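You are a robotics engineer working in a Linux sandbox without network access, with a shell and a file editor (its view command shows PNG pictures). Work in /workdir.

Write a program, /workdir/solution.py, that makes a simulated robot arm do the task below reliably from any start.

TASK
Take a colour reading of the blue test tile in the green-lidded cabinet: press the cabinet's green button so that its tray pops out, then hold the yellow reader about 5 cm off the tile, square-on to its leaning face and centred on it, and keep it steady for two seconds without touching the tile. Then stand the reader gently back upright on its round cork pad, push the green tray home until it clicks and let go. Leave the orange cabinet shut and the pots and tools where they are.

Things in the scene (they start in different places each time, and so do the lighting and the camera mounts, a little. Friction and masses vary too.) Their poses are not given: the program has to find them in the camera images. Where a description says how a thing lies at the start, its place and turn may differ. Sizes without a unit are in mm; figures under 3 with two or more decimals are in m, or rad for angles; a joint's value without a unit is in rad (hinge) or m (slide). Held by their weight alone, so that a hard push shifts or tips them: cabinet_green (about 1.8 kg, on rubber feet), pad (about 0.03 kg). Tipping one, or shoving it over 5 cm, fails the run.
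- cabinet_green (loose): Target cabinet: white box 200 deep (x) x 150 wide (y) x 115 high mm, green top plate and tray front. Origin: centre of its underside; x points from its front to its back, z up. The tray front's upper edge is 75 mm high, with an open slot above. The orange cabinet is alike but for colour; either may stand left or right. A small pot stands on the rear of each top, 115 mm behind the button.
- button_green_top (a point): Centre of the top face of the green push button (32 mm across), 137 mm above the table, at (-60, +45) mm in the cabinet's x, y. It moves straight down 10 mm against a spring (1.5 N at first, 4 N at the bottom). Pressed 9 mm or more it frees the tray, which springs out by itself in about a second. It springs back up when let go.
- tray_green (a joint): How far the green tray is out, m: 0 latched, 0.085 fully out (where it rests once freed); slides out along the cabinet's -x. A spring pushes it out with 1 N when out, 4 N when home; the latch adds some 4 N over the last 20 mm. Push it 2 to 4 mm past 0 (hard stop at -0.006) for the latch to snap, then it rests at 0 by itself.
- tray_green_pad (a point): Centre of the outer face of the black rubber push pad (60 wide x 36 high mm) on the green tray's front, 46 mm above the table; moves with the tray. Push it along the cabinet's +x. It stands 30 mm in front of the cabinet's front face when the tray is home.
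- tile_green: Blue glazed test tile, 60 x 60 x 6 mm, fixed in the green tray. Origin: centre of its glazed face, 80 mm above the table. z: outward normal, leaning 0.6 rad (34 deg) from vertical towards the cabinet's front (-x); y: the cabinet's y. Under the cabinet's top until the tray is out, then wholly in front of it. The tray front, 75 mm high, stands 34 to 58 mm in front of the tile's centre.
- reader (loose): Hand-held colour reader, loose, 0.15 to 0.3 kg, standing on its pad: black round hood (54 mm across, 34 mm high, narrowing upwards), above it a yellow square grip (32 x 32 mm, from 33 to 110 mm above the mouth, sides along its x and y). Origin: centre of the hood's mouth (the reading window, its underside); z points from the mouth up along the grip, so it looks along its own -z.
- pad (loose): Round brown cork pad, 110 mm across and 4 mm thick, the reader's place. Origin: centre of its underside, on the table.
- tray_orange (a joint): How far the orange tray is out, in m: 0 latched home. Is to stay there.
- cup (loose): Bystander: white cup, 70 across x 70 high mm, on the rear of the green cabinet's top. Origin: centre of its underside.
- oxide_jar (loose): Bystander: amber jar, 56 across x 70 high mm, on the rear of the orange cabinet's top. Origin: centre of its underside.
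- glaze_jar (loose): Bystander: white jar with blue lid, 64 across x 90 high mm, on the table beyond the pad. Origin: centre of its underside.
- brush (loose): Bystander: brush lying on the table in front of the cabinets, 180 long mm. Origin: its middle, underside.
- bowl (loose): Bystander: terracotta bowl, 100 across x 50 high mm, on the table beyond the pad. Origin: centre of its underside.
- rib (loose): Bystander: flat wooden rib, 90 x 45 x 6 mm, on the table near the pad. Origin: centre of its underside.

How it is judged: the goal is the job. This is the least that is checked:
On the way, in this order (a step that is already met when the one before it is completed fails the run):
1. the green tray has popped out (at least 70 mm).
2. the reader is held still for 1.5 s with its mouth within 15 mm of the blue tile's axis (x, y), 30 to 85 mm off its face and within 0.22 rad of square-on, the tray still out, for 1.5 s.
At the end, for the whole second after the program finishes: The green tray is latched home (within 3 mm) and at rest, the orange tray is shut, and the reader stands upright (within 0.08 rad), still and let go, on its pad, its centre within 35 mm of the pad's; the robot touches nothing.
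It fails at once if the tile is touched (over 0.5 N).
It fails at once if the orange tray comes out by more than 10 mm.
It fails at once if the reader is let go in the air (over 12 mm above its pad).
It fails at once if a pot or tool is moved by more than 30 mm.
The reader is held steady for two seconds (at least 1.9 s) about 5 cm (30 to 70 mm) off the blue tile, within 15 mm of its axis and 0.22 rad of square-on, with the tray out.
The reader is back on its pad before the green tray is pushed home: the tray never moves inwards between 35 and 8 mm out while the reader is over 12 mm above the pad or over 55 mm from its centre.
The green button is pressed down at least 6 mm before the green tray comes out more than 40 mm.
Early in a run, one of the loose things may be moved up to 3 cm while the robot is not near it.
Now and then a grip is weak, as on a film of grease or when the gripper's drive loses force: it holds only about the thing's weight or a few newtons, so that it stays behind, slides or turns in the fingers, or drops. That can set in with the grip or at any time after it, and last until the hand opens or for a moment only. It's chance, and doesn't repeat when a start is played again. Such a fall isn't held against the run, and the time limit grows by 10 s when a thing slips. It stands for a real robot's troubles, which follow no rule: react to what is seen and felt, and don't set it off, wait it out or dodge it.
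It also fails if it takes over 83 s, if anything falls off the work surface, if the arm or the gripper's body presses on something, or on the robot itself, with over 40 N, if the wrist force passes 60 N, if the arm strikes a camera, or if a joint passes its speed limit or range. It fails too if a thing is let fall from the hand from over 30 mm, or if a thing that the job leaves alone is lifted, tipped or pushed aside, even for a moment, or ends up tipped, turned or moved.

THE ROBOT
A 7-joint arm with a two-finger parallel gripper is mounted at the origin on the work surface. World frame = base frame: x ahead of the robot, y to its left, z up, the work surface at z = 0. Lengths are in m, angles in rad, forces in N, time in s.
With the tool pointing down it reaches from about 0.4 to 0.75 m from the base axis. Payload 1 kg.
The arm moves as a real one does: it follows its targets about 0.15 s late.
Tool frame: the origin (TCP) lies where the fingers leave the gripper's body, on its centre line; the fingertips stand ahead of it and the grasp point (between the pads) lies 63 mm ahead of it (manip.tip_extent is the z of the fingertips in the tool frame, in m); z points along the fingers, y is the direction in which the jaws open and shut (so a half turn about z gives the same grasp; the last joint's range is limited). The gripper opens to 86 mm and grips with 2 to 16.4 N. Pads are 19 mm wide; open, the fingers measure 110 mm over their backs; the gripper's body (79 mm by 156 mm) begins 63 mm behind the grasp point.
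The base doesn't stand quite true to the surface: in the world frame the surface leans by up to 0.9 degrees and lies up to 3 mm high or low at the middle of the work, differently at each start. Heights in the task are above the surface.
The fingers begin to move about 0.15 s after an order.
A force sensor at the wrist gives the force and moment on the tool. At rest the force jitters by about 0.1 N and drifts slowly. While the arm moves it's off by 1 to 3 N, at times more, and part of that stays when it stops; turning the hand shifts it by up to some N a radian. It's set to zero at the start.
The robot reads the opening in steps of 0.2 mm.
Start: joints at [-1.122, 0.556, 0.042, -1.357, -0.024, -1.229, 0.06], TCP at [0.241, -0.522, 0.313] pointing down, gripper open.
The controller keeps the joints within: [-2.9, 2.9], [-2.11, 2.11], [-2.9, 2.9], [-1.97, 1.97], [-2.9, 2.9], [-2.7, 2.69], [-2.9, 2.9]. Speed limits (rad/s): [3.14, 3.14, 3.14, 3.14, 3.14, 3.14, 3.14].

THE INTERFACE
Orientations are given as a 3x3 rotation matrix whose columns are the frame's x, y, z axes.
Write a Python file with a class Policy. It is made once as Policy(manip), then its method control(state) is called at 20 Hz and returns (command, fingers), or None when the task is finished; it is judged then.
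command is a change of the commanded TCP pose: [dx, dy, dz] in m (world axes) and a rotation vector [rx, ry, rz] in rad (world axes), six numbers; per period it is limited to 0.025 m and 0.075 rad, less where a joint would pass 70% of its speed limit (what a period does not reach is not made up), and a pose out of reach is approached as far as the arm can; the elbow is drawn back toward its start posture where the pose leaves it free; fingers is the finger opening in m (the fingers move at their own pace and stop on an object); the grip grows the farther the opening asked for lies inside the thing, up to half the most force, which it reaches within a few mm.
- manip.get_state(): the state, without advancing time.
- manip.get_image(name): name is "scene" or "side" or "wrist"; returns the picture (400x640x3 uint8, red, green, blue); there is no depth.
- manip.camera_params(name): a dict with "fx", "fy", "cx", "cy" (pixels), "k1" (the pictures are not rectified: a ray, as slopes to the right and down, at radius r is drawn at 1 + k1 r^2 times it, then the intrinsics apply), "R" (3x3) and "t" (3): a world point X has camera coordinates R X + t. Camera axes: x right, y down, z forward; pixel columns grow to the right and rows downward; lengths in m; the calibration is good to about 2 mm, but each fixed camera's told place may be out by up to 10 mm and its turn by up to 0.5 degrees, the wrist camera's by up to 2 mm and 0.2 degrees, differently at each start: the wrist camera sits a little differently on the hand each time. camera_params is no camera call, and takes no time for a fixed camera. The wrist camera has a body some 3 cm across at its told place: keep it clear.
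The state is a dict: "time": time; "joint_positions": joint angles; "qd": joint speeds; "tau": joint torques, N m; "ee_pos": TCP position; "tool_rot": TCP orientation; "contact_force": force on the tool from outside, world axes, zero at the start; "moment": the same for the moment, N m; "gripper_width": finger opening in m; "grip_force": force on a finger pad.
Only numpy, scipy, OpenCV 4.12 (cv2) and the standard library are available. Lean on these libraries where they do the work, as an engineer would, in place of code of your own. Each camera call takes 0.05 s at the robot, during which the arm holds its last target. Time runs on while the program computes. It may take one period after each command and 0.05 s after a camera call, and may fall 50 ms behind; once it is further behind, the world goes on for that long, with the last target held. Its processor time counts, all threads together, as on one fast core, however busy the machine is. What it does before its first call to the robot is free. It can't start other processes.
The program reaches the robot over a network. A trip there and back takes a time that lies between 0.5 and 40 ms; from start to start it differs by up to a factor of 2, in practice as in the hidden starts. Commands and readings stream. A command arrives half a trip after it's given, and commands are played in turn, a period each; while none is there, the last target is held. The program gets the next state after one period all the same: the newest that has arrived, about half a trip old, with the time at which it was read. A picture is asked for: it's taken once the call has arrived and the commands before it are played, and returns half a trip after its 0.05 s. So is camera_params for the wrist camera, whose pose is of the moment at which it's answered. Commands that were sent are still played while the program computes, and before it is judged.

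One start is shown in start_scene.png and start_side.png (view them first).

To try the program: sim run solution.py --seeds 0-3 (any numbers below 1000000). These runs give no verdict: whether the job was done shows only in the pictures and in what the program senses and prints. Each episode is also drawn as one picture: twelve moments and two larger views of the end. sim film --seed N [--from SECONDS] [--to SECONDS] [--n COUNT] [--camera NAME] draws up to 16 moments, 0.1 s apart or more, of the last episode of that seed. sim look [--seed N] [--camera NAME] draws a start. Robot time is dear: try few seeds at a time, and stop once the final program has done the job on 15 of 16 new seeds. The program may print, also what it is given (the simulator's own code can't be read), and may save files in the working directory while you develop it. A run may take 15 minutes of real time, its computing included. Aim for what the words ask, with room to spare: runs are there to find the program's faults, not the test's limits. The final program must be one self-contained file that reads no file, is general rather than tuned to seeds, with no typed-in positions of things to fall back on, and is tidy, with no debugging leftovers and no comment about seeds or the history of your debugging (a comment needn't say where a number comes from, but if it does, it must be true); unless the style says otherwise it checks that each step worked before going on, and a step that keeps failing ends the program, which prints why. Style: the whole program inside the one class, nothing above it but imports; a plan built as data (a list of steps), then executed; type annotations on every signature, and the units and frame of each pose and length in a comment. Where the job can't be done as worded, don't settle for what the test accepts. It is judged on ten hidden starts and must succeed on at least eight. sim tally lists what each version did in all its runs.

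View /workdir/start_scene.png

View /workdir/start_side.png

```bash
cd /workdir; ls -la; sim --help; sim run --help; sim look --help; sim film --help; nproc; python3 -c "import numpy, scipy, cv2; print(numpy.__version__, scipy.__version__, cv2.__version__)"
```

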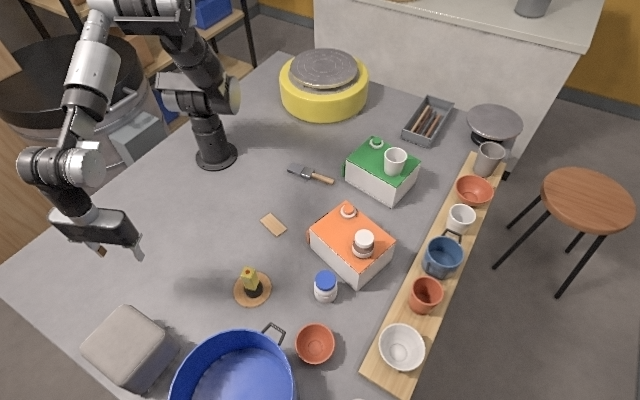

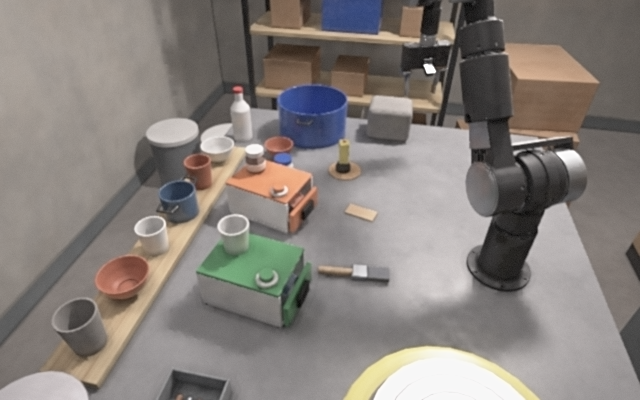

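```text
total 684
drwxr-xr-x  3 agent agent   4096 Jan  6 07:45 .
drwxr-xr-x 23 root  root    4096 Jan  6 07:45 ..
drwxr-xr-x  2 agent agent   4096 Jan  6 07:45 pics
-rw-r--r--  1 agent agent 359514 Jan  1  1970 start_scene.png
-rw-r--r--  1 agent agent 324265 Jan  1  1970 start_side.png
usage: sim [-h] {run,look,film,tally} ...

positional arguments:
  {run,look,film,tally}

options:
  -h, --help            show this help message and exit
usage: sim run [-h] [--seeds SEEDS] [--film] program

positional arguments:
  program

options:
  -h, --help     show this help message and exit
  --seeds SEEDS
  --film
usage: sim look [-h] [--seed SEED] [--camera CAMERA]

options:
  -h, --help       show this help message and exit
  --seed SEED
  --camera CAMERA
usage: sim film [-h] [--seed SEED] [--from START] [--to STOP] [--n N]
                [--camera CAMERA]

options:
  -h, --help       show this help message and exit
  --seed SEED
  --from START
  --to STOP
  --n N
  --camera CAMERA
4
2.3.5 1.16.1 4.12.0
```

```bash
cd /workdir; for s in 0 1 2 3 4 5; do for c in scene side; do sim look --seed $s --camera $c; done; done; sim look --seed 0 --camera wrist; ls pics; sim tally
```

```text
picture: /workdir/pics/look_1.png
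picture: /workdir/pics/look_2.png
picture: /workdir/pics/look_3.png
picture: /workdir/pics/look_4.png
picture: /workdir/pics/look_5.png
picture: /workdir/pics/look_6.png
picture: /workdir/pics/look_7.png
picture: /workdir/pics/look_8.png
picture: /workdir/pics/look_9.png
picture: /workdir/pics/look_10.png
picture: /workdir/pics/look_11.png
picture: /workdir/pics/look_12.png
picture: /workdir/pics/look_13.png
look_1.png
look_10.png
look_11.png
look_12.png
look_13.png
look_2.png
look_3.png
look_4.png
look_5.png
look_6.png
look_7.png
look_8.png
look_9.png
no runs yet
```

```bash
cd /workdir; python3 -c "
import cv2,numpy as np
im=[cv2.imread(f'pics/look_{i}.png') for i in range(1,14)]
print([i.shape for i in im])
cv2.imwrite('m1.png',np.vstack([np.hstack(im[2*k:2*k+2]) for k in range(3)]))
cv2.imwrite('m2.png',np.vstack([np.hstack(im[2*k:2*k+2]) for k in range(3,6)]))
"
```

View /workdir/m1.png

View /workdir/m2.png

View /workdir/pics/look_13.png

```text
[(400, 640, 3), (400, 640, 3), (400, 640, 3), (400, 640, 3), (400, 640, 3), (400, 640, 3), (400, 640, 3), (400, 640, 3), (400, 640, 3), (400, 640, 3), (400, 640, 3), (400, 640, 3), (400, 640, 3)]
```

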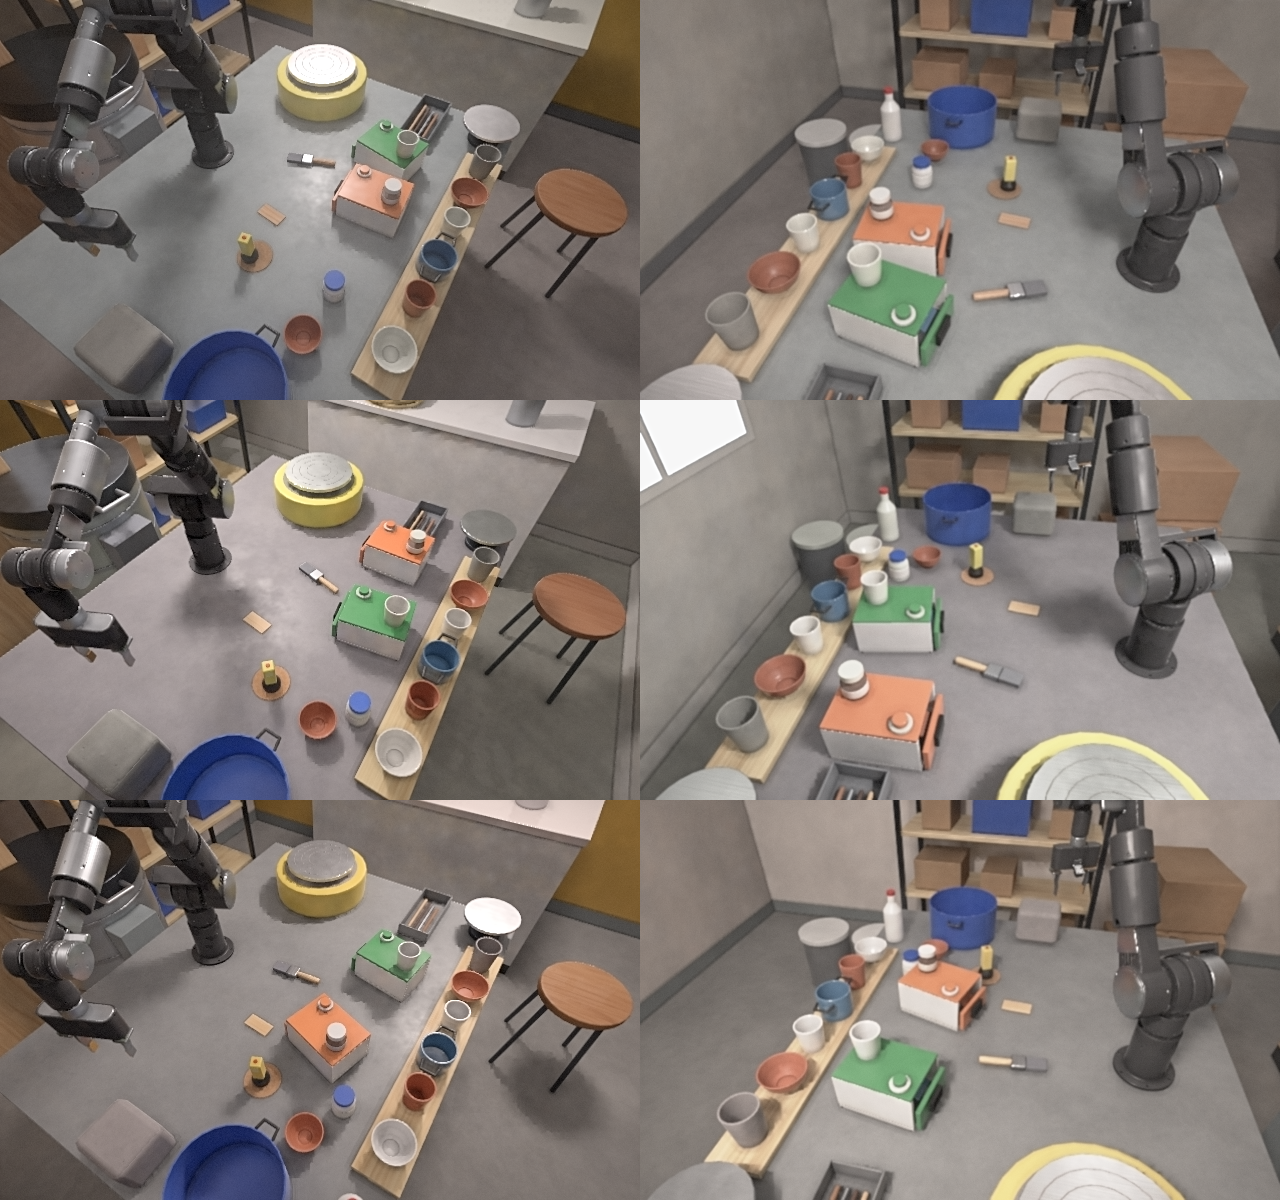

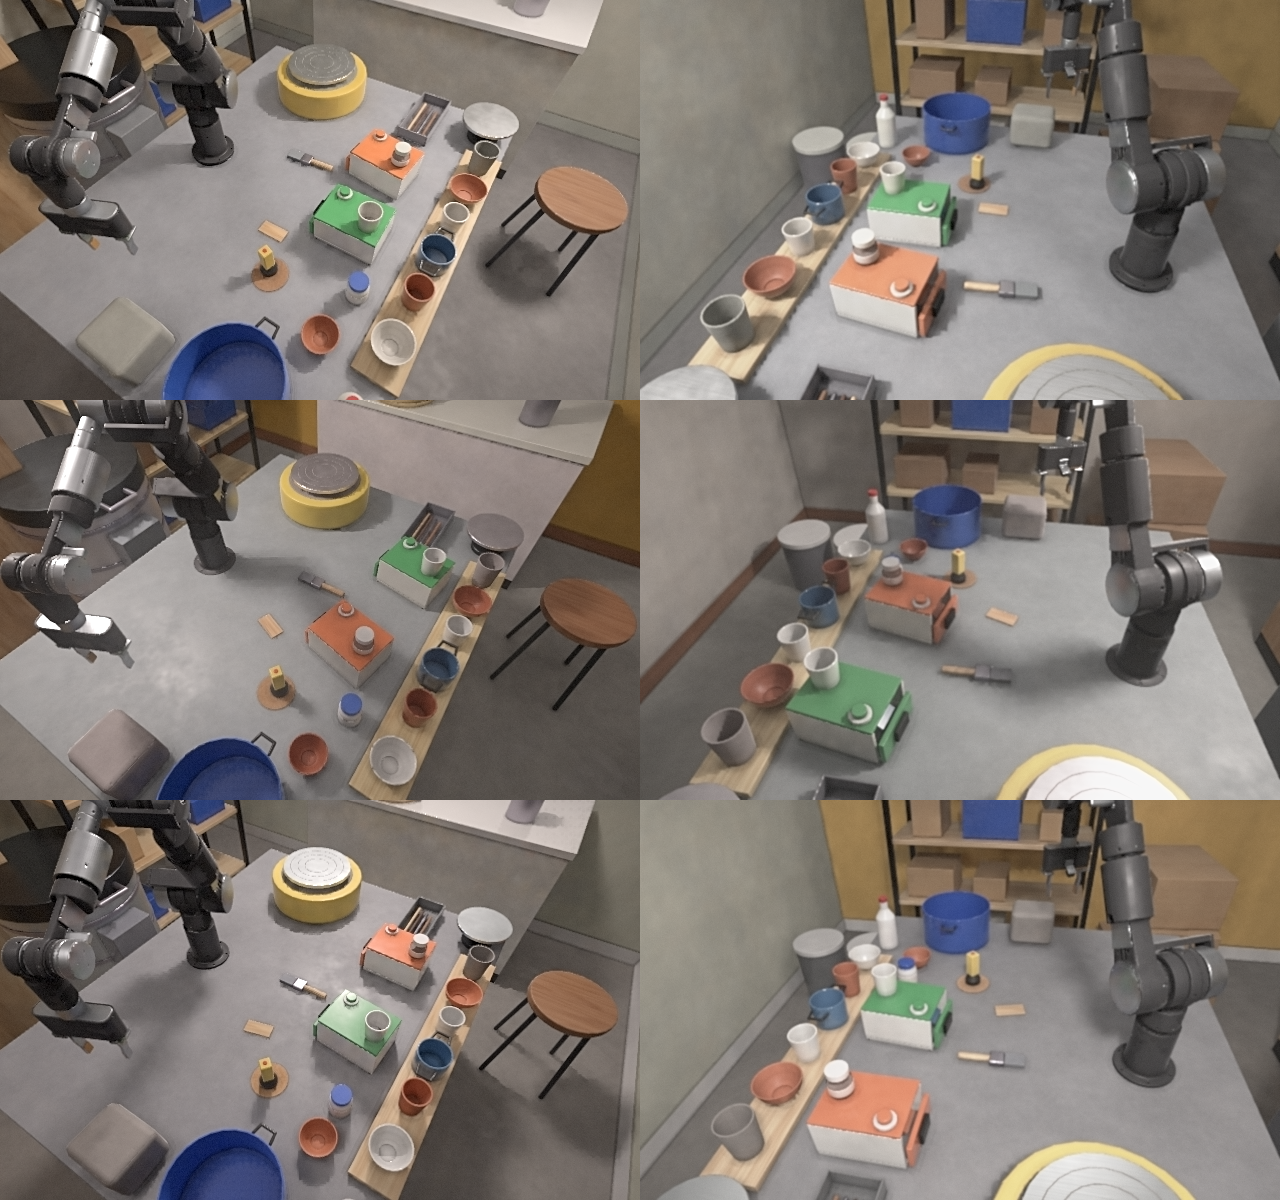

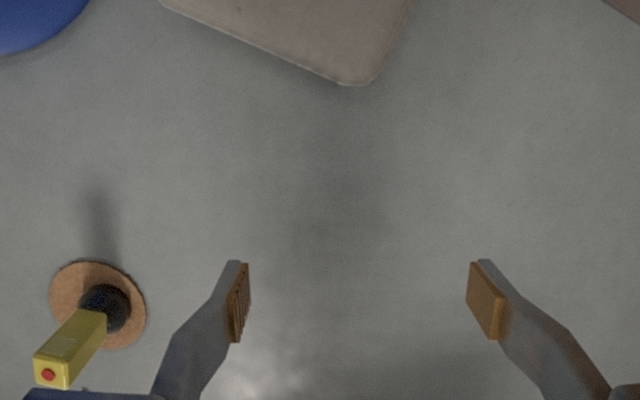

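```bash
cd /workdir; mkdir -p dev data; cat > dev/probe0.py <<'E'
import numpy as np, cv2, pickle
class Policy:
    def __init__(self, manip):
        self.m=manip
        np.set_printoptions(precision=4,suppress=True)
        print([a for a in dir(manip) if not a.startswith('_')], manip.tip_extent)
        s=manip.get_state(); print(s)
        for n in ('scene','side','wrist'):
            p=manip.camera_params(n); print(n,p)
            R=np.array(p['R']);t=np.array(p['t']); c=-R.T@t; print('pos',c)
            if n=='wrist':
                T=np.array(s['tool_rot']); print('in tool',T.T@(c-s['ee_pos']), T.T@R.T)
        pickle.dump({n:manip.camera_params(n) for n in ('scene','side','wrist')},open('/workdir/data/p0.pkl','wb'))
    def control(self,s):
        return None
E
sim run dev/probe0.py --seeds 0
```

```text
seed 0: ran (1.34 s)
  peaks (forces smoothed over 0.04 s; joint_speed as a share of its limit): {'wrist_N': 0.14, 'joint_speed': 0.0}
  printed:
    ['Unreachable', 'camera_params', 'get_image', 'get_state', 'tip_extent'] 0.0749
    {'time': 0.0, 'joint_positions': array([-1.1224,  0.5559,  0.0436, -1.3655, -0.0216, -1.2294,  0.0603]), 'qd': array([-0.009 , -0.0022, -0.0063, -0.0006, -0.0008,  0.0052,  0.0005]), 'tau': array([ -0.1589, -39.8008,  -1.7009,   9.0547,  -0.6394,  -0.0695,
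             0.0064]), 'ee_pos': array([ 0.2403, -0.5191,  0.3103]), 'tool_rot': array([[ 0.4192, -0.9079, -0.0017],
           [-0.9079, -0.4192,  0.0089],
           [-0.0088, -0.0022, -1.    ]]), 'contact_force': array([0., 0., 0.]), 'moment': array([-0.0021, -0.0014, -0.0032]), 'grip_force': 0.0, 'gripper_width': 0.08549999999999999}
    scene {'fx': 360.1080630931006, 'fy': 360.1080630931006, 'cx': 318.5381376173075, 'cy': 200.6005288222789, 'k1': 0.02461616680158087, 'R': array([[ 0.8501,  0.5266,  0.0041],
           [ 0.4179, -0.6699, -0.6137],
           [-0.3204,  0.5234, -0.7895]]), 't': array([-0.4033, -0.167 ,  1.3917])}
    pos [ 0.8586 -0.628   0.9979]
    side {'fx': 420.10043943509004, 'fy': 420.10043943509004, 'cx': 319.0084110579516, 'cy': 197.94723834637367, 'k1': -0.021513167272268114, 'R': array([[-0.9778, -0.2089,  0.0172],
           [-0.1435,  0.6074, -0.7814],
           [ 0.1528, -0.7664, -0.6239]]), 't': array([0.4878, 0.1814, 1.0912])}
    pos [0.3362 0.8281 0.8141]
    wrist {'fx': 414.7763147788257, 'fy': 414.7763147788257, 'cx': 323.2813124296563, 'cy': 195.45042317839886, 'k1': -0.09689117192010119, 'R': array([[-0.9074, -0.4202, -0.0008],
           [-0.4004,  0.8641,  0.3051],
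           [-0.1275,  0.2771, -0.9523]]), 't': array([0.0151, 0.5052, 0.56  ])}
    pos [ 0.2873 -0.5853  0.3792]
    in tool [ 0.0793 -0.0151 -0.0695] [[ 0.0012 -0.955  -0.2967]
     [ 1.      0.0007  0.0016]
     [-0.0013 -0.2967  0.955 ]]
1 run
```

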